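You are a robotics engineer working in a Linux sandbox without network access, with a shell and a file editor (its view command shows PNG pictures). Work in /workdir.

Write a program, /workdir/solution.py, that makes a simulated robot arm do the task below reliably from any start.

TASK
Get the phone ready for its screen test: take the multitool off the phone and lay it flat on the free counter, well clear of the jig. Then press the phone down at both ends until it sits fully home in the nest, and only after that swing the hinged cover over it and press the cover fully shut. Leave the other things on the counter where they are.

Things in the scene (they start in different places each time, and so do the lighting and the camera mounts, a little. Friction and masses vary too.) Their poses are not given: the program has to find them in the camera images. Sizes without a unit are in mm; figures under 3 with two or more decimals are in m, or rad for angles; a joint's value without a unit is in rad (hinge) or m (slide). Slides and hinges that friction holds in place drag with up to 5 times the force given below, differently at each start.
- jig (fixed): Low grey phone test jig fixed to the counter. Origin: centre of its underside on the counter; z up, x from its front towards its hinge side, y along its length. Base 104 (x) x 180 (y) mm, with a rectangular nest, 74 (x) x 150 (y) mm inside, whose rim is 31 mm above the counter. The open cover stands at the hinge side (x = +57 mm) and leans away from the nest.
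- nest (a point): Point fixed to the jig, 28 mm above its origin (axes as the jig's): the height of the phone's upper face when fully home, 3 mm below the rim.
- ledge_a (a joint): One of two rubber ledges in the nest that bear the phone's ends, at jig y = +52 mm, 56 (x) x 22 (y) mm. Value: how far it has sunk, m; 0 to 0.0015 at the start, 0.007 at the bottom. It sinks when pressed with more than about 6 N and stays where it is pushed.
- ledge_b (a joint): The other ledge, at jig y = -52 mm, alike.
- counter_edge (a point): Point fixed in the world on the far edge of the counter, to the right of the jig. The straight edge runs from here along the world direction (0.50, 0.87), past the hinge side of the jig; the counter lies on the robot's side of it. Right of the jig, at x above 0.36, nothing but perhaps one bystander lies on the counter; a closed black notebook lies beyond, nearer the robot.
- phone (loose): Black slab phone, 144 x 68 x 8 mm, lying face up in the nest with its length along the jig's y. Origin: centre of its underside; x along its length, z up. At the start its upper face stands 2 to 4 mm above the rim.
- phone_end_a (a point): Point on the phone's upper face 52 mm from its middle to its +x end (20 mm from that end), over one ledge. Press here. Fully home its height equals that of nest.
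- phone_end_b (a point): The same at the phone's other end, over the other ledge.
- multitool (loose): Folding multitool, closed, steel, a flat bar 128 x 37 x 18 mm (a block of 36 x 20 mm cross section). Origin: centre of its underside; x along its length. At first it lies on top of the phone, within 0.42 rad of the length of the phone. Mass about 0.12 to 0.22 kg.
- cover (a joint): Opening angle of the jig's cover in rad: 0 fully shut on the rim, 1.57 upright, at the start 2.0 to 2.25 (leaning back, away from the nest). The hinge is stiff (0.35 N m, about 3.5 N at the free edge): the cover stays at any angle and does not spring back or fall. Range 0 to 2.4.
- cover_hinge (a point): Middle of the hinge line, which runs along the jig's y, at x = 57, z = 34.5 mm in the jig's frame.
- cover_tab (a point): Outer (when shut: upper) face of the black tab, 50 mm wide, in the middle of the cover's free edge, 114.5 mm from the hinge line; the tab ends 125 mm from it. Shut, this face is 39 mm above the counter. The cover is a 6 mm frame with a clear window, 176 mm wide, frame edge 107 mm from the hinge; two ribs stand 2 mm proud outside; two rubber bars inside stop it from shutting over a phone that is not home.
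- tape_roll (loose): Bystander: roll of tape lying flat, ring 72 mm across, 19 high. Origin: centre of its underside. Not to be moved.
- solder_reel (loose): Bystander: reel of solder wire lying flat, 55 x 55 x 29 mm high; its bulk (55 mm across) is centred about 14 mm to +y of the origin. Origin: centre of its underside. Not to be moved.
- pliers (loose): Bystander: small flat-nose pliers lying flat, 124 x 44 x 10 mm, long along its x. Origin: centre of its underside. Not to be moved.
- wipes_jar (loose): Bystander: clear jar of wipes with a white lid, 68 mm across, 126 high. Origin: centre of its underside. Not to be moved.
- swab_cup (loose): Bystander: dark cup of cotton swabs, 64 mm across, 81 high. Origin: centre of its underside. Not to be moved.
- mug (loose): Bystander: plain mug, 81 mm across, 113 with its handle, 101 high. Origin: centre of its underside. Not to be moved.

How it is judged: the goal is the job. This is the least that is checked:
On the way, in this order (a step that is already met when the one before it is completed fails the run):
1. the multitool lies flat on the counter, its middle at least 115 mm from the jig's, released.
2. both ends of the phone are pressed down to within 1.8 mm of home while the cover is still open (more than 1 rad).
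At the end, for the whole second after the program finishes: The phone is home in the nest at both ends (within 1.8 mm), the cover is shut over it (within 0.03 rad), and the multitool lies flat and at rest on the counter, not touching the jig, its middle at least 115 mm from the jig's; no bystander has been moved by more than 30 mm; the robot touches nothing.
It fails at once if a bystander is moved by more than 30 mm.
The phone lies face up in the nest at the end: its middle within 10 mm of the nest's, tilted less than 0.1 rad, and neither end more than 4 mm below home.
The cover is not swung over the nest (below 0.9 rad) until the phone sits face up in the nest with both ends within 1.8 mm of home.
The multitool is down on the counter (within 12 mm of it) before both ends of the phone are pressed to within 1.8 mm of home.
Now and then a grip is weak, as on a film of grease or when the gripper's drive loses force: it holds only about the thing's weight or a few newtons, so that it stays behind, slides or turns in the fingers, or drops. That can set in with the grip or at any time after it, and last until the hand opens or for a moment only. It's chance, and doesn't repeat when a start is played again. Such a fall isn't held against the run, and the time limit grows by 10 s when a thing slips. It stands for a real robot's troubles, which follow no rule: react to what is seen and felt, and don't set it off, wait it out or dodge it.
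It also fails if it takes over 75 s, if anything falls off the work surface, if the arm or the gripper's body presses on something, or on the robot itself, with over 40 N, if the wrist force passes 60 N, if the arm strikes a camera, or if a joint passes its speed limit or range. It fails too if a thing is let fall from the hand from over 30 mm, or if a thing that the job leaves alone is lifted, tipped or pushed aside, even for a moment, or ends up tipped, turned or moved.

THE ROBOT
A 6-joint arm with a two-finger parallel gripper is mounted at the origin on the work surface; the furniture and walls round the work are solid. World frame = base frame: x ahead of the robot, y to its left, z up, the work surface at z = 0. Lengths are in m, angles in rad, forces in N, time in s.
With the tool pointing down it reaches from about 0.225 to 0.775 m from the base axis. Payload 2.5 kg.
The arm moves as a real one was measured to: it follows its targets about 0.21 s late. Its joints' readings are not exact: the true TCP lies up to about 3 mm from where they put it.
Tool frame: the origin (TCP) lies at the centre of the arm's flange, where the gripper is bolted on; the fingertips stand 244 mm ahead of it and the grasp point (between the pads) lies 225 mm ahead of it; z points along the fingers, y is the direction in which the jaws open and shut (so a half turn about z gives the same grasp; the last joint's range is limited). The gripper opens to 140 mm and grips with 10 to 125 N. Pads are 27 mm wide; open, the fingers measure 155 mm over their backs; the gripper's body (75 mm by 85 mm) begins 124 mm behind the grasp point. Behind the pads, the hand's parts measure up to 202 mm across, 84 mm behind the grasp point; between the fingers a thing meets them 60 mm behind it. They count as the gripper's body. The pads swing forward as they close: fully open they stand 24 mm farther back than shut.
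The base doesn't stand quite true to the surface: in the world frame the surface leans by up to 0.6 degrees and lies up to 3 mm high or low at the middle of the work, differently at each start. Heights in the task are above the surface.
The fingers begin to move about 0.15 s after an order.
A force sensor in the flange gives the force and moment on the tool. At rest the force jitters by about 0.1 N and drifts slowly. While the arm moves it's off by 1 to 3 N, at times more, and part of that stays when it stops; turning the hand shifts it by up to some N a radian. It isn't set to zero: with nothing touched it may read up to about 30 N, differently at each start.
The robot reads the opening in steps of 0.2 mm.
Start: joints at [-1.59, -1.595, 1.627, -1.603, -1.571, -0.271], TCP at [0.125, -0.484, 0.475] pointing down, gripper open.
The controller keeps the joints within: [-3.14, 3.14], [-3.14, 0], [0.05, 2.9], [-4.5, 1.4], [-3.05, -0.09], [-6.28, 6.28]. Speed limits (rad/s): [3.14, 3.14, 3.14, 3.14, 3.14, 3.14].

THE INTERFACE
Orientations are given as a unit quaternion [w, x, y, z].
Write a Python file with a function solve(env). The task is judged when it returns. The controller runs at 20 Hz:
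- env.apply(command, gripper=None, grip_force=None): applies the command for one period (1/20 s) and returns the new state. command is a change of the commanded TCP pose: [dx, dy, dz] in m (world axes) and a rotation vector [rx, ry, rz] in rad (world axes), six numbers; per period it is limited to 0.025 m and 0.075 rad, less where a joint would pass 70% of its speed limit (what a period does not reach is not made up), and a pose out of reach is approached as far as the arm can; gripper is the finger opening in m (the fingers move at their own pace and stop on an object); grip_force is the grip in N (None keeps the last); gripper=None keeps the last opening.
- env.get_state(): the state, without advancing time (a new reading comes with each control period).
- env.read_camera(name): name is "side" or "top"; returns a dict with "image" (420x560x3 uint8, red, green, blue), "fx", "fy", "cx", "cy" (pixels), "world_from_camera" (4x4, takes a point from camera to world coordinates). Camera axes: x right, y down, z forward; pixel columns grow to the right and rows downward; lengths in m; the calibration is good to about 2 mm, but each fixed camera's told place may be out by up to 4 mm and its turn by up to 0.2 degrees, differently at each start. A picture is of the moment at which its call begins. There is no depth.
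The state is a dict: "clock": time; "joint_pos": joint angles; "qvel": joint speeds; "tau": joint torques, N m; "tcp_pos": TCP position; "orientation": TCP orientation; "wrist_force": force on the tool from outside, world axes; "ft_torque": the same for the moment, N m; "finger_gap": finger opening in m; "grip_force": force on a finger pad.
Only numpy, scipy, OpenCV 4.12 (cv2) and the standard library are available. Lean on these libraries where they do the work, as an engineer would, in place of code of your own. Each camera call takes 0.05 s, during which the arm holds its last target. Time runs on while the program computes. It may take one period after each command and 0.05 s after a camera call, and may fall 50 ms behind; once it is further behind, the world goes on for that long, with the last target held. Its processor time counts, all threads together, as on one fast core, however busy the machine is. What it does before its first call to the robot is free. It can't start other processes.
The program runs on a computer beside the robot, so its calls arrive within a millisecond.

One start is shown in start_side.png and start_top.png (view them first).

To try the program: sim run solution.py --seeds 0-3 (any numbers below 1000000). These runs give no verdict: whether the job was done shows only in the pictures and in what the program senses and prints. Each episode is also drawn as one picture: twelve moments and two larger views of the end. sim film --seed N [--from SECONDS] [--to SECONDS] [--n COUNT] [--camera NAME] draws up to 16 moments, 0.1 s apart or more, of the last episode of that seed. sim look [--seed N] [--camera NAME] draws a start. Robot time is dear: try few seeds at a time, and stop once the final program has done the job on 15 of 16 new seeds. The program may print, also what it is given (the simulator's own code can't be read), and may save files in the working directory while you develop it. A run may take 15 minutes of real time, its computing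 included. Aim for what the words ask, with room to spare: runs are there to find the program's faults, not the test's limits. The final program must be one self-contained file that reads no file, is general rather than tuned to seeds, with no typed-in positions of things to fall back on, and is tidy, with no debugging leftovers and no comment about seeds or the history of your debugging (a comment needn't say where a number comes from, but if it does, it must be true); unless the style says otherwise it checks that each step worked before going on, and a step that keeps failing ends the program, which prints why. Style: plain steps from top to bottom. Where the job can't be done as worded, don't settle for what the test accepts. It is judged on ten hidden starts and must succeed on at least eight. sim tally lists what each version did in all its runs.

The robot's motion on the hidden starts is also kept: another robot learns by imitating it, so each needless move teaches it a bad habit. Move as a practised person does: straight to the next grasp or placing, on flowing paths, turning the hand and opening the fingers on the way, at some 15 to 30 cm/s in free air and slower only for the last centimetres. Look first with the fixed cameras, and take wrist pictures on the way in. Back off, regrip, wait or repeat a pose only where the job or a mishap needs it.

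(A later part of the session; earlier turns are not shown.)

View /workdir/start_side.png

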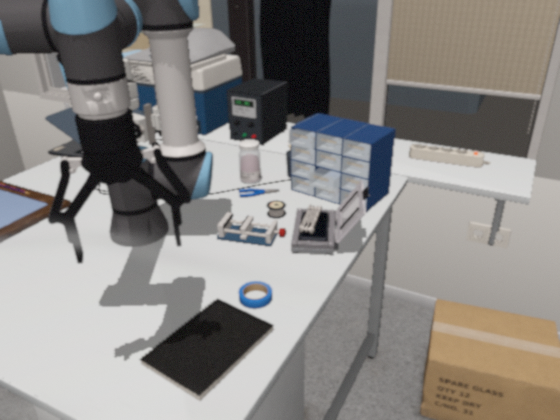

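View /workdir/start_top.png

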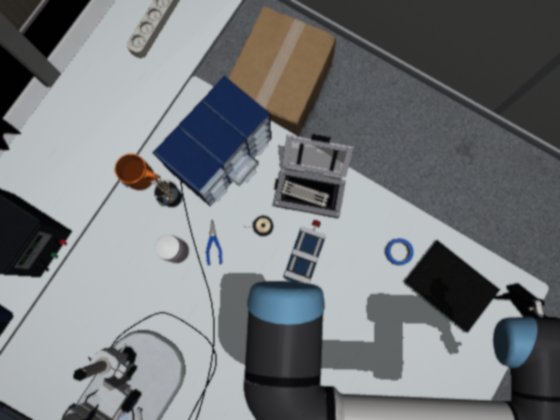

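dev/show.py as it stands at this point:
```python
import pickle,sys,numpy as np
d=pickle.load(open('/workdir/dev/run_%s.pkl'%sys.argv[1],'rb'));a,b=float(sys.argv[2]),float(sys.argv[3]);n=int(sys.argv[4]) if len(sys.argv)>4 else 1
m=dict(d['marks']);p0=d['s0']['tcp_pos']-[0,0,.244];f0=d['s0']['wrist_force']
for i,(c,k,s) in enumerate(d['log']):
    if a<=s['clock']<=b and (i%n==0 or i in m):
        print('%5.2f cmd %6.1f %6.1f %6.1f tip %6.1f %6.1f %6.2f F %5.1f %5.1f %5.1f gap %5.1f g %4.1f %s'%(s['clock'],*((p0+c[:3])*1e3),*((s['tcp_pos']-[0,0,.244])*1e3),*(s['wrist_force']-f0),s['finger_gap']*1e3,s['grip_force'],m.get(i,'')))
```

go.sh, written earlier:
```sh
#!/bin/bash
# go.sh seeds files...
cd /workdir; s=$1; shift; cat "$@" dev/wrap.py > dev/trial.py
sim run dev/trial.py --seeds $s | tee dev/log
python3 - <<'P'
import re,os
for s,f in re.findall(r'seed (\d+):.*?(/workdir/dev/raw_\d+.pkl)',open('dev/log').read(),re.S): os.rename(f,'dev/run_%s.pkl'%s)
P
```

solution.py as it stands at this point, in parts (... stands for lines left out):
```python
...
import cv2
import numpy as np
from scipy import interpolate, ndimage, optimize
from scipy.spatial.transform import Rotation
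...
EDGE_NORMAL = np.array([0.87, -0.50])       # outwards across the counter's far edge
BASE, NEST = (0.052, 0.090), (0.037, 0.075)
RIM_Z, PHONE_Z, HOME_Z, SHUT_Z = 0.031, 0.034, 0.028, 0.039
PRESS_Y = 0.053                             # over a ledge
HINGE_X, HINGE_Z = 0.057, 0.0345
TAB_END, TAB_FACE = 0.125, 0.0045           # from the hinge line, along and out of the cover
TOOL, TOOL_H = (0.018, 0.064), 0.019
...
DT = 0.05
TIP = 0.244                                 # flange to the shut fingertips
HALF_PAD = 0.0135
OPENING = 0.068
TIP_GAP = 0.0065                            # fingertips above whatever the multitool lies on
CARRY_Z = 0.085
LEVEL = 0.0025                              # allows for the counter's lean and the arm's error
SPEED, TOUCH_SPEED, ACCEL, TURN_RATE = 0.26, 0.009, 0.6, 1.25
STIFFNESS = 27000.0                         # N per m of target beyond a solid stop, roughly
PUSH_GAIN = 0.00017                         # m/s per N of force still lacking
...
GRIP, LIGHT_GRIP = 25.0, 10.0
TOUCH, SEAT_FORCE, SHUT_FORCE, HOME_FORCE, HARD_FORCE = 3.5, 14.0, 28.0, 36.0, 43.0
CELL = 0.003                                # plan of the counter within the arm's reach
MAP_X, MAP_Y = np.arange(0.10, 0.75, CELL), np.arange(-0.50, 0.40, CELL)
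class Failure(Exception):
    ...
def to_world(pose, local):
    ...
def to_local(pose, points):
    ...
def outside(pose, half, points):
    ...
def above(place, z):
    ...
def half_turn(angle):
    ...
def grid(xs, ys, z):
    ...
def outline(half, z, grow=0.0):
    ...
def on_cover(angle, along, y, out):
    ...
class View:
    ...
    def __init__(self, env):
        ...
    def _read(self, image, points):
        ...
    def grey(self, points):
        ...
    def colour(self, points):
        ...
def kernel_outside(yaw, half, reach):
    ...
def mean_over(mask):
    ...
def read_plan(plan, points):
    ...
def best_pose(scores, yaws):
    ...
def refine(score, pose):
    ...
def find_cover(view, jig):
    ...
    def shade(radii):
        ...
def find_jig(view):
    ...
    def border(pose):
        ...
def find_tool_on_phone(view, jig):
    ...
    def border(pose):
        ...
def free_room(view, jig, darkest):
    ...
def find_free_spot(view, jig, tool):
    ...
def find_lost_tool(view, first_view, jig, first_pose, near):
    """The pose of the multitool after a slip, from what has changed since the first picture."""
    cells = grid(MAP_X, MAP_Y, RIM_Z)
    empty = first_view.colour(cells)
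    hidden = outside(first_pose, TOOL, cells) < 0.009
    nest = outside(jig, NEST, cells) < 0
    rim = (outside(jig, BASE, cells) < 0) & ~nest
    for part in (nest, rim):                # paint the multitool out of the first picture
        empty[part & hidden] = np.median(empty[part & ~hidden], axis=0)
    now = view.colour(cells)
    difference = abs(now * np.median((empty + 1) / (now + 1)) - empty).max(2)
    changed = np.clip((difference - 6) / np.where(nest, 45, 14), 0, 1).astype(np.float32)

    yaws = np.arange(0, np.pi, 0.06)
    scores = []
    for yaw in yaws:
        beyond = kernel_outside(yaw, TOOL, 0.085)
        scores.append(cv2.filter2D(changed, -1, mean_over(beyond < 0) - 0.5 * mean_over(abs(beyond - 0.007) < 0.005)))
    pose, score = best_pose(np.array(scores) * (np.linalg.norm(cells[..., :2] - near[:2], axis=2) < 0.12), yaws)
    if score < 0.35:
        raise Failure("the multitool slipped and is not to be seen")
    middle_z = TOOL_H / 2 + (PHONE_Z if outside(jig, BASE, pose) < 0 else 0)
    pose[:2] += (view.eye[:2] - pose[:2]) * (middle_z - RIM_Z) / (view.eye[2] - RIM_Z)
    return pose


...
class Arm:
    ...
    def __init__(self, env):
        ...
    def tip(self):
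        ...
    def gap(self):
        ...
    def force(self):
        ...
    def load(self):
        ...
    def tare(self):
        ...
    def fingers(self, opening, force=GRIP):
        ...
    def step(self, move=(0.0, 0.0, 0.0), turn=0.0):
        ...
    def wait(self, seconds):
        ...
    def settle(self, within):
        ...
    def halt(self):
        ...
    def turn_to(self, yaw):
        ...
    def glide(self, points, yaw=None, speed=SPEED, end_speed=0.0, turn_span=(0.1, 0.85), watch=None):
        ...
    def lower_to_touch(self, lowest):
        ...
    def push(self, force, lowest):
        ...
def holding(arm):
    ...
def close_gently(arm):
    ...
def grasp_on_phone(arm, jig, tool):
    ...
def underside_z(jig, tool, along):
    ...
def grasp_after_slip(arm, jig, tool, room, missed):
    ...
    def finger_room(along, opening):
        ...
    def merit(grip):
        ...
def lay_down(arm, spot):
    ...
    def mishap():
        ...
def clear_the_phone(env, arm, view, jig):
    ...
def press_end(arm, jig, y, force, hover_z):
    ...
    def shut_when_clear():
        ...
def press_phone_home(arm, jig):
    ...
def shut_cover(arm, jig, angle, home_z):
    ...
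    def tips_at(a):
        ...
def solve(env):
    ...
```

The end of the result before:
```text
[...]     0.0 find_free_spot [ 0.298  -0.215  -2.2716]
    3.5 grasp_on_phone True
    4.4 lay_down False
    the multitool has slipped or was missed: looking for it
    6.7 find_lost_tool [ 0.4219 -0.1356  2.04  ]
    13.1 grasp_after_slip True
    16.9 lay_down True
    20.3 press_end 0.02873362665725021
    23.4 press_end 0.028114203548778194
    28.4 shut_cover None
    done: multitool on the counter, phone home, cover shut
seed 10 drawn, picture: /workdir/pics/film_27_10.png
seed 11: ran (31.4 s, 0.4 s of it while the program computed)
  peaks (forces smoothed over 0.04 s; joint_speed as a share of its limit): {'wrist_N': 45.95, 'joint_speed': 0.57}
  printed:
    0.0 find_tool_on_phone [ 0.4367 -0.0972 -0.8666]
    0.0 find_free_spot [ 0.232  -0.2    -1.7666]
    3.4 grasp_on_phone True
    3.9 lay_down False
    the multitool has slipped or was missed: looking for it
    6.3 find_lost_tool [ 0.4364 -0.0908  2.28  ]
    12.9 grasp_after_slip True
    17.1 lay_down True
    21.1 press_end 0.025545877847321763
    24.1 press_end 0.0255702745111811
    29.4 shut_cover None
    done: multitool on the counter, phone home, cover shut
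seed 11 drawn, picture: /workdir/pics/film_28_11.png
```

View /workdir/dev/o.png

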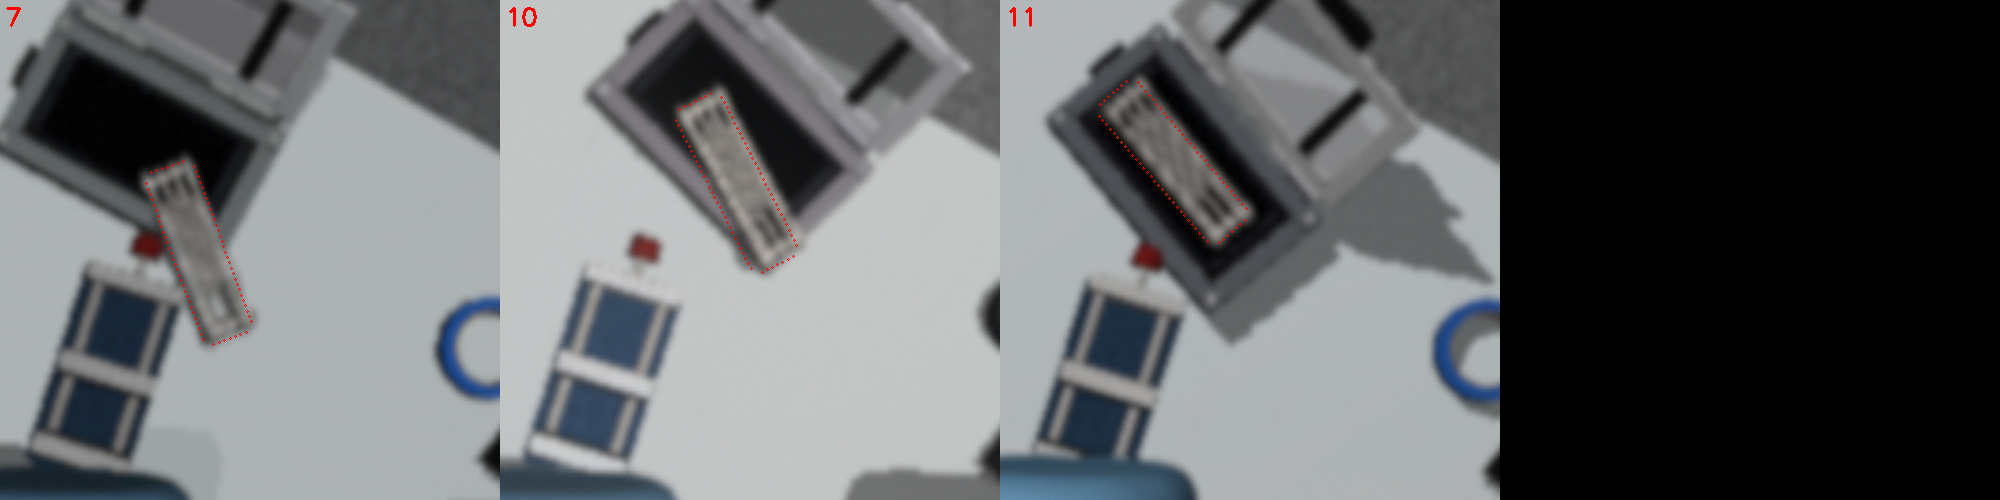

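```bash
cd /workdir; sed -i 's/axis=2) < 0.12), yaws)/axis=2) < 0.15), yaws)/' solution.py; python3 dev/show.py 7 11.6 17.6 4; python3 dev/show.py 11 11.6 13.4 3; dev/go.sh 12-14 solution.py | grep -v raw_; cd dev; python3 - <<'E'
import pickle,numpy as np,cv2
rows=[]
for k in (12,13,14):
    d=pickle.load(open('run_%d.pkl'%k,'rb'));p0=d['s0']['tcp_pos']-[0,0,.244]
    t=np.array([s['clock'] for c,_,s in d['log']]);P=np.array([s['tcp_pos']-[0,0,.244] for c,_,s in d['log']]);F=np.array([s['wrist_force']-d['s0']['wrist_force'] for c,_,s in d['log']]);g=np.array([s['finger_gap'] for c,_,s in d['log']])
    v=np.r_[0,np.linalg.norm(np.diff(P,axis=0),axis=1)/np.diff(t)]
    im=np.full((400,1700,3),255,'u1')
    for x in range(0,34): cv2.line(im,(x*50,0),(x*50,400),(230,230,230))
    for y,c in((P[:,2]*1500,(200,0,0)),(v*1000,(0,150,0)),(F[:,2]*5,(0,0,255)),(g*1500,(150,150,150))):
        cv2.polylines(im,[np.c_[t*50,380-y].astype('i4')],False,c,2)
    rows.append(im)
cv2.imwrite('o.png',np.vstack(rows))
E
```

View /workdir/dev/o.png

```text
11.75 cmd  373.0 -109.2   38.3 tip  373.0 -109.2  40.14 F  -0.7  -4.2   0.7 gap  67.9 g  0.0 
11.95 cmd  373.0 -109.2   37.0 tip  373.0 -109.2  38.31 F  -0.9  -3.9   0.4 gap  67.9 g  0.0 
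12.15 cmd  373.0 -109.2   37.0 tip  373.0 -109.2  37.25 F  -0.6  -4.1   0.0 gap  67.9 g  0.0 
12.35 cmd  373.0 -109.2   37.0 tip  373.0 -109.2  37.04 F  -0.6  -4.3   0.2 gap  59.0 g  0.0 
12.55 cmd  373.0 -109.2   37.0 tip  373.0 -109.2  36.99 F  -0.8  -4.0   0.2 gap  47.0 g  0.0 
12.75 cmd  373.0 -109.2   37.0 tip  373.0 -109.1  37.07 F  -1.5  -3.0   2.7 gap  35.8 g 10.0 
12.95 cmd  373.0 -109.2   37.0 tip  373.0 -109.1  37.19 F  -2.1  -2.2   5.6 gap  34.3 g 28.8 
13.15 cmd  373.0 -109.2   37.0 tip  373.0 -109.1  37.19 F  -2.2  -2.3   5.8 gap  34.3 g 28.8 
13.20 cmd  372.9 -109.2   38.0 tip  373.0 -109.1  37.17 F  -2.1  -2.4   5.7 gap  34.3 g 28.8 lay_down
13.35 cmd  370.7 -110.9   49.4 tip  372.8 -109.2  38.43 F  -0.6  -3.7  -1.8 gap  34.3 g 28.1 
13.55 cmd  349.3 -126.9   70.4 tip  368.1 -113.0  51.25 F  -0.1  -3.6  -2.7 gap  34.3 g 28.1 
13.75 cmd  318.0 -150.5   73.6 tip  347.8 -128.9  67.83 F  -0.2  -3.8  -1.5 gap  34.3 g 28.2 
13.95 cmd  290.2 -171.3   56.0 tip  318.8 -150.9  70.34 F  -2.1  -4.2  -1.3 gap  34.3 g 28.2 
14.15 cmd  280.4 -178.7   28.0 tip  293.7 -169.7  53.16 F  -2.7  -4.7  -0.3 gap  34.3 g 28.2 
14.35 cmd  280.0 -179.0   19.5 tip  282.9 -177.3  30.73 F  -2.1  -4.9  -2.3 gap  34.3 g 28.1 
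14.55 cmd  280.0 -179.0   17.7 tip  280.5 -178.7  21.22 F  -1.9  -4.3  -1.5 gap  34.3 g 28.1 
14.75 cmd  280.0 -179.0   15.9 tip  280.1 -178.9  17.96 F  -2.2  -4.1  -1.3 gap  34.3 g 28.1 
14.95 cmd  280.0 -179.0   14.1 tip  280.0 -178.9  15.98 F  -1.8  -4.6  -1.5 gap  34.3 g 28.1 
15.15 cmd  280.0 -179.0   12.3 tip  280.0 -179.0  14.13 F  -1.9  -4.0  -1.4 gap  34.3 g 28.1 
15.35 cmd  280.0 -179.0   10.5 tip  280.0 -179.0  12.31 F  -2.0  -4.7  -0.1 gap  34.3 g 28.2 
15.55 cmd  280.0 -179.0    8.7 tip  280.1 -179.0  10.69 F  -1.3  -3.9   4.9 gap  34.3 g 28.2 
15.75 cmd  280.0 -179.0    9.6 tip  280.1 -179.1  10.02 F  -1.5  -4.6   4.3 gap  34.3 g 27.6 
15.95 cmd  280.0 -179.0    8.9 tip  280.1 -179.0   9.73 F  -1.4  -4.7   4.6 gap  34.3 g 27.3 
16.15 cmd  280.0 -179.0    8.2 tip  280.1 -179.1   9.13 F  -1.3  -4.9   4.6 gap  34.3 g 26.7 
16.35 cmd  280.0 -179.0    7.4 tip  280.1 -179.1   8.44 F  -1.1  -5.1   4.1 gap  34.3 g 26.2 
16.55 cmd  280.0 -179.0    6.7 tip  280.1 -179.1   7.69 F  -1.1  -4.6   3.8 gap  34.3 g 25.5 
16.75 cmd  280.0 -179.0    6.0 tip  280.1 -179.1   6.97 F  -0.9  -4.9   3.9 gap  34.3 g 25.0 
16.95 cmd  280.0 -179.0    5.2 tip  280.1 -179.1   6.21 F  -1.2  -4.8   4.3 gap  34.3 g 24.4 
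17.15 cmd  280.0 -179.0    4.5 tip  280.1 -179.1   5.59 F  -2.2  -4.3   9.7 gap  34.3 g 24.2 
17.35 cmd  280.1 -179.1    5.3 tip  280.2 -179.2   5.26 F  -4.5  -2.1  16.8 gap  34.3 g 24.0 
17.50 cmd  280.1 -179.1    6.6 tip  280.1 -179.1   5.14 F  -2.1  -4.4   0.1 gap  56.2 g  0.0 press_end
17.55 cmd  280.2 -179.1    8.7 tip  280.1 -179.1   5.30 F  -1.8  -4.1  -0.0 gap  57.8 g  0.0 
11.65 cmd  436.4  -90.8   37.0 tip  436.4  -90.8  38.72 F  -1.5   1.3   0.7 gap  67.9 g  0.0 
11.80 cmd  436.4  -90.8   37.0 tip  436.4  -90.8  37.58 F  -1.7   1.5   0.7 gap  67.9 g  0.0 
11.95 cmd  436.4  -90.8   37.0 tip  436.4  -90.8  37.15 F  -1.5   1.7   1.0 gap  67.9 g  0.0 
12.10 cmd  436.4  -90.8   37.0 tip  436.4  -90.9  37.03 F  -2.1   1.7   0.8 gap  59.0 g  0.0 
12.25 cmd  436.4  -90.8   37.0 tip  436.4  -90.8  36.97 F  -1.8   1.4   0.8 gap  49.9 g  0.0 
12.40 cmd  436.4  -90.8   37.0 tip  436.4  -90.8  36.96 F  -1.5   1.3   0.7 gap  41.0 g  0.0 
12.55 cmd  436.4  -90.8   37.0 tip  436.4  -90.8  37.11 F  -1.7   1.8   2.4 gap  35.0 g 10.7 
12.70 cmd  436.4  -90.8   37.0 tip  436.4  -90.9  37.15 F  -2.2   1.4   3.4 gap  34.1 g 27.4 
12.85 cmd  436.4  -90.8   37.0 tip  436.4  -90.9  37.16 F  -2.2   1.8   3.1 gap  34.1 g 27.4 
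12.95 cmd  436.4  -90.9   38.0 tip  436.4  -90.9  37.18 F  -2.1   1.6   3.2 gap  34.1 g 27.4 lay_down
13.00 cmd  436.0  -91.0   40.4 tip  436.4  -90.9  37.21 F  -1.8   1.3   0.3 gap  34.1 g 27.2 
13.15 cmd  427.6  -95.6   53.2 tip  435.6  -91.2  40.08 F  -1.3   1.8  -1.7 gap  34.1 g 27.0 
13.30 cmd  405.2 -107.5   64.9 tip  428.6  -95.1  49.59 F  -0.8   1.9  -1.6 gap  34.1 g 27.0 
seed 12: ran (21.08 s, 0.18 s of it while the program computed)
  peaks (forces smoothed over 0.04 s; joint_speed as a share of its limit): {'wrist_N': 47.4, 'joint_speed': 0.54}
  printed:
    0.0 find_jig (array([ 0.4576, -0.0666, -0.3681]), np.float64(2.2100000000000004))
    0.0 find_tool_on_phone [ 0.4578 -0.0419 -0.3961]
    0.0 find_free_spot [ 0.25   -0.182  -1.1461]
    3.6 grasp_on_phone True
    7.3 lay_down True
    10.9 press_end 0.030306581399566546
    13.9 press_end 0.02966039262218584
    19.1 shut_cover None
    done: multitool on the counter, phone home, cover shut
seed 13: ran (20.91 s, 0.21 s of it while the program computed)
  peaks (forces smoothed over 0.04 s; joint_speed as a share of its limit): {'wrist_N': 45.31, 'joint_speed': 0.54}
  printed:
    0.0 find_jig (array([ 0.4588, -0.0531, -0.7039]), np.float64(2.04))
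    0.0 find_tool_on_phone [ 0.4745 -0.0387 -0.461 ]
    0.0 find_free_spot [ 0.283 -0.176 -1.511]
    3.7 grasp_on_phone True
    7.4 lay_down True
    11.1 press_end 0.02786408926277495
    14.2 press_end 0.027225954018985088
    19.0 shut_cover None
    done: multitool on the counter, phone home, cover shut
seed 14: ran (20.38 s, 0.18 s of it while the program computed)
  peaks (forces smoothed over 0.04 s; joint_speed as a share of its limit): {'wrist_N': 46.67, 'joint_speed': 0.5}
  printed:
    0.0 find_jig (array([ 0.4537, -0.1099, -0.2616]), np.float64(2.1800000000000006))
    0.0 find_tool_on_phone [ 0.45   -0.1053 -0.5821]
    0.0 find_free_spot [ 0.28   -0.158  -1.1821]
    3.4 grasp_on_phone True
    6.5 lay_down True
    10.0 press_end 0.02908116105605707
    13.0 press_end 0.028270045382311038
    18.4 shut_cover None
    done: multitool on the counter, phone home, cover shut
seed 12 drawn, picture: /workdir/pics/film_31_12.png
seed 13 drawn, picture: /workdir/pics/film_31_13.png
seed 14 drawn, picture: /workdir/pics/film_31_14.png
3 run
```

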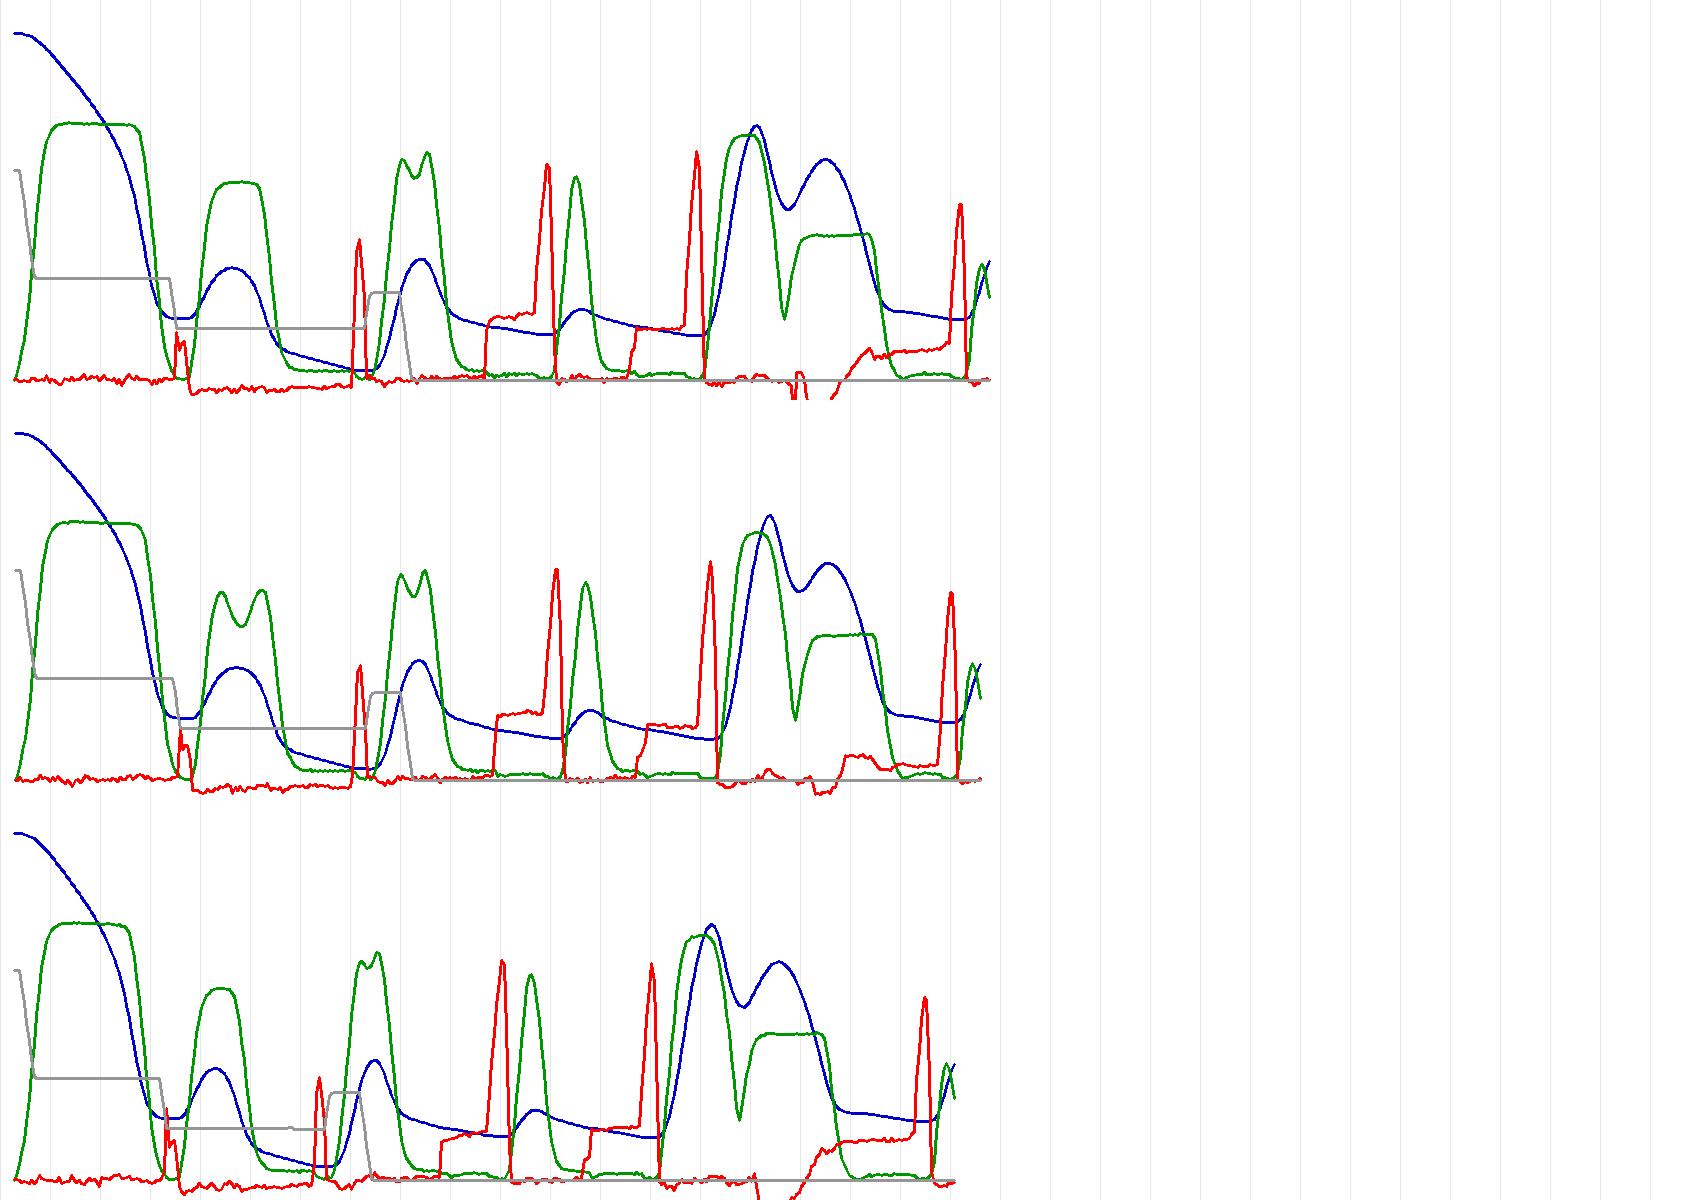

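```bash
cd /workdir; sed -n '1,40p;225,600p' solution.py; awk 'length>120' solution.py
```

```text
"""Take the multitool off the phone, press the phone home, then shut the jig's cover.

The top camera finds the jig, the multitool and a free piece of counter. Heights
are found by touch. The hand points straight down throughout.
"""
import cv2
import numpy as np
from scipy import interpolate, ndimage, optimize
from scipy.spatial.transform import Rotation

# The scene, in m. Pairs are half sizes along the thing's own x and y.
EDGE_NORMAL = np.array([0.87, -0.50])       # outwards across the counter's far edge
BASE, NEST = (0.052, 0.090), (0.037, 0.075)
RIM_Z, PHONE_Z, HOME_Z, SHUT_Z = 0.031, 0.034, 0.028, 0.039
PRESS_Y = 0.053                             # over a ledge
HINGE_X, HINGE_Z = 0.057, 0.0345
TAB_END, TAB_FACE = 0.125, 0.0045           # from the hinge line, along and out of the cover
TOOL, TOOL_H = (0.018, 0.064), 0.019

# The robot.
DT = 0.05
TIP = 0.244                                 # flange to the shut fingertips
HALF_PAD = 0.0135
OPENING = 0.068
TIP_GAP = 0.0065                            # fingertips above whatever the multitool lies on
CARRY_Z = 0.085
LEVEL = 0.0025                              # allows for the counter's lean and the arm's error
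SPEED, TOUCH_SPEED, ACCEL, TURN_RATE = 0.26, 0.009, 0.6, 1.25
STIFFNESS = 27000.0                         # N per m of target beyond a solid stop, roughly
PUSH_GAIN = 0.00017                         # m/s per N of force still lacking

# Forces, in N. A ledge drags with up to 30 N, the cover's edge with up to 17.5 N.
GRIP, LIGHT_GRIP = 25.0, 10.0
TOUCH, SEAT_FORCE, SHUT_FORCE, HOME_FORCE, HARD_FORCE = 3.5, 14.0, 28.0, 36.0, 43.0

CELL = 0.003                                # plan of the counter within the arm's reach
MAP_X, MAP_Y = np.arange(0.10, 0.75, CELL), np.arange(-0.50, 0.40, CELL)


class Failure(Exception):
    cells = grid(MAP_X, MAP_Y, 0)
    u, v = to_local(jig, cells)
    away = np.hypot(u, v)
    allowed = (away > 0.18) & (v < 0) & (np.hypot(cells[..., 0], cells[..., 1]) > 0.27)
    yaws = tool[2] + np.arange(-1.5, 1.51, 0.15)
    for darkest in (0.8, 0.35):             # use shaded counter only if there is no other room
        room = np.minimum(free_room(view, jig, darkest), outside(jig, BASE, cells), dtype=np.float32)
        merits = []
        for yaw in yaws:
            footprint = (kernel_outside(yaw, TOOL, 0.07) < 0) | (kernel_outside(yaw, (0.04, HALF_PAD), 0.07) < 0)
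            clear = cv2.erode(room, footprint.astype(np.uint8))
            turning = (yaw - tool[2]) ** 2 + half_turn(jig[2] + np.pi / 2 - yaw) ** 2
            merit = np.minimum(clear, 0.05) - 0.15 * away - 0.006 * turning
            merits.append(np.where(allowed & (clear > 0.022), merit, -np.inf))
        spot, merit = best_pose(merits, yaws)
        if np.isfinite(merit):
            return spot
    raise Failure("there is no free counter for the multitool")


def find_lost_tool(view, first_view, jig, first_pose, near):
    """The pose of the multitool after a slip, from what has changed since the first picture."""
    cells = grid(MAP_X, MAP_Y, RIM_Z)
    empty = first_view.colour(cells)
    hidden = outside(first_pose, TOOL, cells) < 0.009
    nest = outside(jig, NEST, cells) < 0
    rim = (outside(jig, BASE, cells) < 0) & ~nest
    for part in (nest, rim):                # paint the multitool out of the first picture
        empty[part & hidden] = np.median(empty[part & ~hidden], axis=0)
    now = view.colour(cells)
    difference = abs(now * np.median((empty + 1) / (now + 1)) - empty).max(2)
    changed = np.clip((difference - 6) / np.where(nest, 45, 14), 0, 1).astype(np.float32)

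    yaws = np.arange(0, np.pi, 0.06)
    scores = []
    for yaw in yaws:
        beyond = kernel_outside(yaw, TOOL, 0.085)
        scores.append(cv2.filter2D(changed, -1, mean_over(beyond < 0) - 0.5 * mean_over(abs(beyond - 0.007) < 0.005)))
    pose, score = best_pose(np.array(scores) * (np.linalg.norm(cells[..., :2] - near[:2], axis=2) < 0.15), yaws)
    if score < 0.35:
        raise Failure("the multitool slipped and is not to be seen")
    middle_z = TOOL_H / 2 + (PHONE_Z if outside(jig, BASE, pose) < 0 else 0)
    pose[:2] += (view.eye[:2] - pose[:2]) * (middle_z - RIM_Z) / (view.eye[2] - RIM_Z)
    return pose


# -------------------------------------------------------------------- motion

class Arm:
    """Moves the fingertips, with the hand pointing down, and feels with the wrist."""

    def __init__(self, env):
        self.env = env
        self.state = env.get_state()
        jaws = Rotation.from_quat(self.state["orientation"], scalar_first=True).apply([0, 1, 0])
        self.target, self.yaw, self.speed = self.tip, np.arctan2(jaws[1], jaws[0]), 0.0
        self.grip = {}
        self.tare()

    @property
    def tip(self):
        return self.state["tcp_pos"] - [0, 0, TIP]

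    @property
    def gap(self):
        return self.state["finger_gap"]

    @property
    def force(self):
        return self.state["wrist_force"]

    @property
    def load(self):
        """The upward force on the hand since the last tare."""
        return self.force[2] - self.zero

    def tare(self):
        self.zero = self.force[2]

    def fingers(self, opening, force=GRIP):
        """Order the fingers with the next step."""
        self.grip = dict(gripper=opening, grip_force=force)

    def step(self, move=(0.0, 0.0, 0.0), turn=0.0):
        self.state = self.env.apply([*move, 0.0, 0.0, turn], **self.grip)
        self.target, self.yaw = self.target + move, self.yaw + turn
        self.speed = np.linalg.norm(move) / DT

    def wait(self, seconds):
        for _ in range(round(seconds / DT)):
            self.step()

    def settle(self, within):
        """Let the arm, which lags, come within this distance of its target, unless it meets a stop."""
        for _ in range(20):
            if np.linalg.norm(self.tip - self.target) < within or self.load > SHUT_FORCE:
                return
            self.step()

    def halt(self):
        """Take back the lead of the target over the arm, so that it pushes no further."""
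        lead = self.target - self.tip
        steps = int(np.linalg.norm(lead) / 0.015) + 1
        for _ in range(steps):
            self.step(-lead / steps)
        self.speed = 0.0

    def turn_to(self, yaw):
        """The shortest turn that sets the jaws along `yaw` and keeps the last joint well within its range."""
        turn = half_turn(yaw - self.yaw)
        wound = self.state["joint_pos"][5] - turn
        return turn + np.pi * np.sign(wound) * (abs(wound) > 4.7)

    def glide(self, points, yaw=None, speed=SPEED, end_speed=0.0, turn_span=(0.1, 0.85), watch=None):
        """Follow the spline with these control points, turning the hand over part of it.

        `watch` is called after each step; if it returns true the move ends there and returns False.
        """
        points = np.array([self.target, *points])
        degree = min(3, len(points) - 1)
        knots = np.r_[[0] * degree, np.linspace(0, 1, len(points) - degree + 1), [1] * degree]
        path = interpolate.BSpline(knots, points, degree)(np.linspace(0, 1, 150))
        s = np.r_[0, np.cumsum(np.linalg.norm(np.diff(path, axis=0), axis=1) + 1e-9)]
        share = np.clip((s / s[-1] - turn_span[0]) / (turn_span[1] - turn_span[0]), 0, 1)
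        yaws = self.yaw + (0 if yaw is None else self.turn_to(yaw)) * share ** 2 * (3 - 2 * share)

        v = np.minimum(speed, TURN_RATE / (abs(np.gradient(yaws, s)) + 1e-9))
        v[0], v[-1] = min(self.speed, v[0]) + 0.005, max(end_speed, 0.005)
        v = np.sqrt((v ** 2 + 2 * ACCEL * abs(s[:, None] - s)).min(1))     # limit speeding up and braking
        times = np.r_[0, np.cumsum(2 * np.diff(s) / (v[1:] + v[:-1]))]
        ticks = np.linspace(0, times[-1], int(times[-1] / DT) + 2)[1:]
        for pose in interpolate.make_interp_spline(times, np.c_[path, yaws], k=1)(ticks):
            self.step(pose[:3] - self.target, pose[3] - self.yaw)
            if watch and watch():
                return False
        return True

    def lower_to_touch(self, lowest):
        """Go down until something is felt (True) or the tips are at `lowest` (False)."""
        while self.load < TOUCH:
            if self.tip[2] < lowest + 0.0005:
                return False
            self.step((0, 0, max(-TOUCH_SPEED * DT, lowest - 0.0005 - self.target[2])))
        return True

    def push(self, force, lowest):
        """Push down, slower as the load grows, until it reaches `force` (True) or the tips are at `lowest`."""
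        self.step((0, 0, max(0.0, self.tip[2] - force / STIFFNESS - self.target[2])))   # shed any excess lead
        while self.load < force:
            if self.tip[2] < lowest:
                return False
            self.step((0, 0, -PUSH_GAIN * (force + 12 - self.load) * DT))
        return True


# --------------------------------------------------------------------- steps

def holding(arm):
    return 0.027 < arm.gap < 0.045


def close_gently(arm):
    """Close the fingers slowly and lightly, and tighten them only if they have met nothing fixed."""
    start_force = arm.force
    for opening in np.arange(arm.gap, 0.018, -0.003):
        arm.fingers(opening, LIGHT_GRIP)
        arm.step()
        if np.linalg.norm(arm.force - start_force) > SEAT_FORCE:
            return False
    arm.fingers(0.0)
    arm.wait(0.3)
    return holding(arm)


def grasp_on_phone(arm, jig, tool):
    """Come in from the jig's front, away from the open cover, and grip the multitool across its middle."""
    front = to_world(jig, (-0.06, -0.03, 0.16))
    arm.fingers(OPENING)
    arm.glide([front, above(tool, 0.14), above(tool, PHONE_Z + TIP_GAP)], tool[2], turn_span=(0, 0.75))
    arm.settle(0.006)
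    arm.tare()
    arm.fingers(0.0)
    arm.wait(0.4)
    return holding(arm)


def underside_z(jig, tool, along):
    """The height of the fallen multitool's underside, `along` its length: on the jig, leaning on it, or flat."""
    stations = np.linspace(-TOOL[1], TOOL[1], 33)
    propped = stations[outside(jig, BASE, to_world(tool, grid([0.0], stations, 0)[0])) < -0.002]
    if propped.size == 0:
        return 0.0
    if propped.min() <= 0 <= propped.max():
        return RIM_Z
    edge = propped[abs(propped).argmin()]
    return RIM_Z * (TOOL[1] + along * np.sign(edge)) / (TOOL[1] + abs(edge))


def grasp_after_slip(arm, jig, tool, room, missed):
    """Grip the fallen multitool where both fingers have room, feeling for what lies under them.

    `missed` collects the places at which the fingers have closed in vain.
    """
    def finger_room(along, opening):
        sweep = np.outer([-1, 1], np.linspace(TOOL[0] + 0.003, opening / 2 + 0.008, 5)).ravel()
        pads = to_world(tool, grid(sweep, along + np.linspace(-HALF_PAD, HALF_PAD, 5), 0))
        over_jig = underside_z(jig, tool, along) >= RIM_Z - 0.002
        return min(read_plan(room, pads).min(), np.inf if over_jig else max(outside(jig, BASE, pads).min(), 0))

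    def merit(grip):
        along, opening = grip
        tried = any(np.linalg.norm(to_world(tool, (0, along, 0)) - place) < 0.015 for place in missed)
        return min(finger_room(*grip), 0.012) - 0.1 * abs(along) + 0.3 * opening - tried

    along, opening = max(((s, o) for s in np.linspace(-0.04, 0.04, 9) for o in (0.058, OPENING)), key=merit)
    place = to_world(tool, (0, along, 0))
    floor_z = underside_z(jig, tool, along)
    hover_z = max(floor_z + TOOL_H + 0.009, 0.05 if finger_room(along, opening) < 0.02 else 0)
    arm.fingers(opening)
    arm.glide([to_world(jig, (-0.08, -0.05, 0.17)), above(place, 0.14), above(place, hover_z)], tool[2],
              end_speed=TOUCH_SPEED, turn_span=(0, 0.75))
    arm.tare()
    if arm.lower_to_touch(floor_z + TIP_GAP):
        arm.halt()
        arm.glide([arm.target + (0, 0, 0.004)])
    gripped = close_gently(arm)
    if not gripped:
        missed.append(place)
    return gripped


def lay_down(arm, spot):
    """Carry the multitool to the spot, seat it and let go; True if it was felt lying flat there."""
    start = arm.tip

    def mishap():
        return not holding(arm) or (arm.load > TOUCH + 1 and np.linalg.norm(arm.tip - start) > 0.01)

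    if not arm.glide([above(start, CARRY_Z), above(spot, CARRY_Z + 0.01), above(spot, TOOL_H + 0.001)],
                     spot[2], speed=0.2, end_speed=TOUCH_SPEED, turn_span=(0.15, 0.85), watch=mishap):
        if not holding(arm):
            return False
        arm.halt()                          # it has turned in the fingers and hangs low
        if np.linalg.norm(arm.tip[:2] - spot[:2]) > 0.02:
            arm.glide([arm.target + (0, 0, 0.05), above(spot, 0.12), above(spot, 0.07)], spot[2],
                      speed=0.15, end_speed=TOUCH_SPEED)
    arm.lower_to_touch(-0.005)
    arm.push(SEAT_FORCE, -0.005)
    if arm.tip[2] > TOOL_H + 0.005:         # still on one end: press it flat
        arm.push(SHUT_FORCE, TOOL_H)
    # Had it left the fingers on the last centimetres, they would now stand on its back.
    flat = arm.tip[2] < TOOL_H + 0.005 and (holding(arm) or arm.tip[2] > TOOL_H - 0.006)
    arm.fingers(0.058)
    arm.halt()
    arm.wait(0.15)
    return flat


def clear_the_phone(env, arm, view, jig):
    """Move the multitool to the free counter, finding and gripping it anew if it slips."""
    lookout = arm.target                    # from here the arm hides and shades the same as in the first picture
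    tool = first_pose = find_tool_on_phone(view, jig)
    spot = find_free_spot(view, jig, tool)
    gripped = grasp_on_phone(arm, jig, tool)
    missed = []
    for tries_left in (3, 2, 1, 0):
        if not gripped:
            arm.fingers(OPENING)
            arm.wait(0.25)
        elif lay_down(arm, spot):
            return

        print("the multitool has slipped or was missed: looking for it")
        lost_at = arm.tip
        arm.glide([above(arm.target, 0.16), lookout])
        arm.settle(0.003)
        tool = find_lost_tool(View(env), view, jig, first_pose, lost_at)
        room = free_room(view, jig, 0.35)
        fell_straight = gripped and np.linalg.norm(tool[:2] - lost_at[:2]) < 0.055
        sides = to_world(tool, outline(TOOL, 0))
        clear = read_plan(room, sides).min() > 0.015 and outside(jig, BASE, sides).min() > 0.025
        if fell_straight and clear and np.linalg.norm(tool[:2] - jig[:2]) > 0.16:
            return                          # it has landed flat on free counter, well clear of the jig
        if tries_left:
            gripped = grasp_after_slip(arm, jig, tool, room, missed)
    raise Failure("the multitool could not be moved to the counter in four tries")


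def press_end(arm, jig, y, force, hover_z):
    """Press the phone down at jig y until it stops; the height of the fingertips there."""
    def shut_when_clear():
        if arm.tip[2] > TOOL_H + 0.015:
            arm.fingers(0.0)

    end = to_world(jig, (0, y, hover_z))
    hop = 0.052 if outside(jig, NEST, arm.target) < 0 else 0.10
    arm.glide([above(arm.target, max(hop, arm.target[2])), above(end, hop), end], jig[2] + np.pi / 2,
              end_speed=TOUCH_SPEED, turn_span=(0.15, 0.9), watch=shut_when_clear)
    arm.tare()
    lowest = HOME_Z - 0.010
    if not arm.lower_to_touch(lowest):
        raise Failure("the phone is not to be felt in the nest")
    first_touch = arm.tip[2]
    stopped = arm.push(force, lowest)
    if stopped and first_touch - arm.tip[2] < 0.004:     # too short a travel: make sure that this is the bottom
        stopped = arm.push(HARD_FORCE, lowest)
    if not stopped:
        raise Failure("the phone sinks without meeting the bottom of the nest")
    return arm.tip[2]


def press_phone_home(arm, jig):
    """Press both ends until they stop at the same height; that height, as the arm measures it."""
    ends = np.array([-PRESS_Y, PRESS_Y])
    heights = np.zeros(2)
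    heights[0] = press_end(arm, jig, ends[0], HOME_FORCE, PHONE_Z + 0.008)
    heights[1] = press_end(arm, jig, ends[1], HOME_FORCE, heights[0] + 0.012)
    for _ in range(2):
        if np.ptp(heights) < LEVEL:
            break
        high = heights.argmax()
        heights[high] = press_end(arm, jig, 0.9 * ends[high], HARD_FORCE, heights[high] + 0.008)
    if np.ptp(heights) >= LEVEL:
        raise Failure("one end of the phone stays higher than the other")
    return heights.mean()


def shut_cover(arm, jig, angle, home_z):
    """Reach over the cover, swing it shut with the fingertips on its tab and press it onto the rim."""
    z_error = home_z - HOME_Z

    def tips_at(a):
        """Leaning back, the tab's end bears on the side of the pads; past upright their corner rides on the tab."""
        if a > np.pi / 2:                   # the pads slide up the tab's end, so that friction helps the swing
            contact = on_cover(a, TAB_END, 0, TAB_FACE) - (0, 0, 0.013 + 0.016 * (a - np.pi / 2))
        else:
            contact = on_cover(a, TAB_END - 0.013, 0, TAB_FACE)
        return contact + (HALF_PAD, 0, z_error)

    behind = tips_at(angle) + (0.022, 0, 0)
    over_z = on_cover(angle, TAB_END, 0, 0)[2] + z_error + 0.045
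    y = to_local(jig, arm.target)[1]
    arm.glide(to_world(jig, [(0, y, 0.10), (0.05, 0.4 * y, over_z), above(behind + (0.005, 0, 0), over_z), behind]),
              end_speed=0.04)
    arm.tare()
    start_force = arm.force
    arc = to_world(jig, [tips_at(a) for a in np.linspace(angle, 0.03, 24)])
    if not arm.glide(arc, speed=0.15, end_speed=0.006,
                     watch=lambda: np.linalg.norm(arm.force - start_force) > 40):
        arm.halt()
        raise Failure("the cover jams")

    arm.settle(0.002)
    shut_z = SHUT_Z + z_error
    for force in (SHUT_FORCE, HARD_FORCE):
        if not arm.push(force, shut_z - 0.004):
            raise Failure("the cover is not under the fingertips")
        if arm.tip[2] < shut_z + 0.0018:
            return
    raise Failure("the cover stops short of the rim")


def solve(env):
    arm = Arm(env)
    try:
        view = View(env)
        jig, cover_angle = find_jig(view)
        clear_the_phone(env, arm, view, jig)
        home_z = press_phone_home(arm, jig)
        shut_cover(arm, jig, cover_angle, home_z)
        print("done: multitool on the counter, phone home, cover shut")
    except Failure as failure:
        print("stopped:", failure)
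    arm.glide([arm.target + (0, 0, 0.05)])
    arm.settle(0.01)
```

```bash
cd /workdir; sed -i "s/^# The scene, in m. Pairs are half sizes along the thing's own x and y./# The scene, in m. Pairs are half widths and half lengths./" solution.py; sim run solution.py --seeds 100-103; sim run solution.py --seeds 104-107
```

```text
seed 100: ran (20.53 s, 0.18 s of it while the program computed)
  peaks (forces smoothed over 0.04 s; joint_speed as a share of its limit): {'wrist_N': 45.05, 'joint_speed': 0.54}
  printed:
    done: multitool on the counter, phone home, cover shut
seed 101: ran (21.35 s, 0.2 s of it while the program computed)
  peaks (forces smoothed over 0.04 s; joint_speed as a share of its limit): {'wrist_N': 48.4, 'joint_speed': 0.52}
  printed:
    done: multitool on the counter, phone home, cover shut
seed 102: ran (21.2 s, 0.2 s of it while the program computed)
  peaks (forces smoothed over 0.04 s; joint_speed as a share of its limit): {'wrist_N': 46.24, 'joint_speed': 0.54}
  printed:
    done: multitool on the counter, phone home, cover shut
seed 103: ran (21.53 s, 0.18 s of it while the program computed)
  peaks (forces smoothed over 0.04 s; joint_speed as a share of its limit): {'wrist_N': 44.29, 'joint_speed': 0.52}
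  printed:
    done: multitool on the counter, phone home, cover shut
seed 100 drawn, picture: /workdir/pics/film_35_100.png
seed 101 drawn, picture: /workdir/pics/film_35_101.png
seed 102 drawn, picture: /workdir/pics/film_35_102.png
seed 103 drawn, picture: /workdir/pics/film_35_103.png
4 run
seed 104: ran (20.86 s, 0.21 s of it while the program computed)
  peaks (forces smoothed over 0.04 s; joint_speed as a share of its limit): {'wrist_N': 45.77, 'joint_speed': 0.54}
  printed:
    done: multitool on the counter, phone home, cover shut
seed 105: ran (19.67 s, 0.17 s of it while the program computed)
  peaks (forces smoothed over 0.04 s; joint_speed as a share of its limit): {'wrist_N': 47.05, 'joint_speed': 0.53}
  printed:
    done: multitool on the counter, phone home, cover shut
seed 106: ran (21.1 s, 0.2 s of it while the program computed)
  peaks (forces smoothed over 0.04 s; joint_speed as a share of its limit): {'wrist_N': 45.19, 'joint_speed': 0.55}
  printed:
    done: multitool on the counter, phone home, cover shut
seed 107: ran (20.8 s, 0.2 s of it while the program computed)
  peaks (forces smoothed over 0.04 s; joint_speed as a share of its limit): {'wrist_N': 46.11, 'joint_speed': 0.52}
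  printed:
    done: multitool on the counter, phone home, cover shut
seed 104 drawn, picture: /workdir/pics/film_39_104.png
seed 105 drawn, picture: /workdir/pics/film_39_105.png
seed 106 drawn, picture: /workdir/pics/film_39_106.png
seed 107 drawn, picture: /workdir/pics/film_39_107.png
4 run
```

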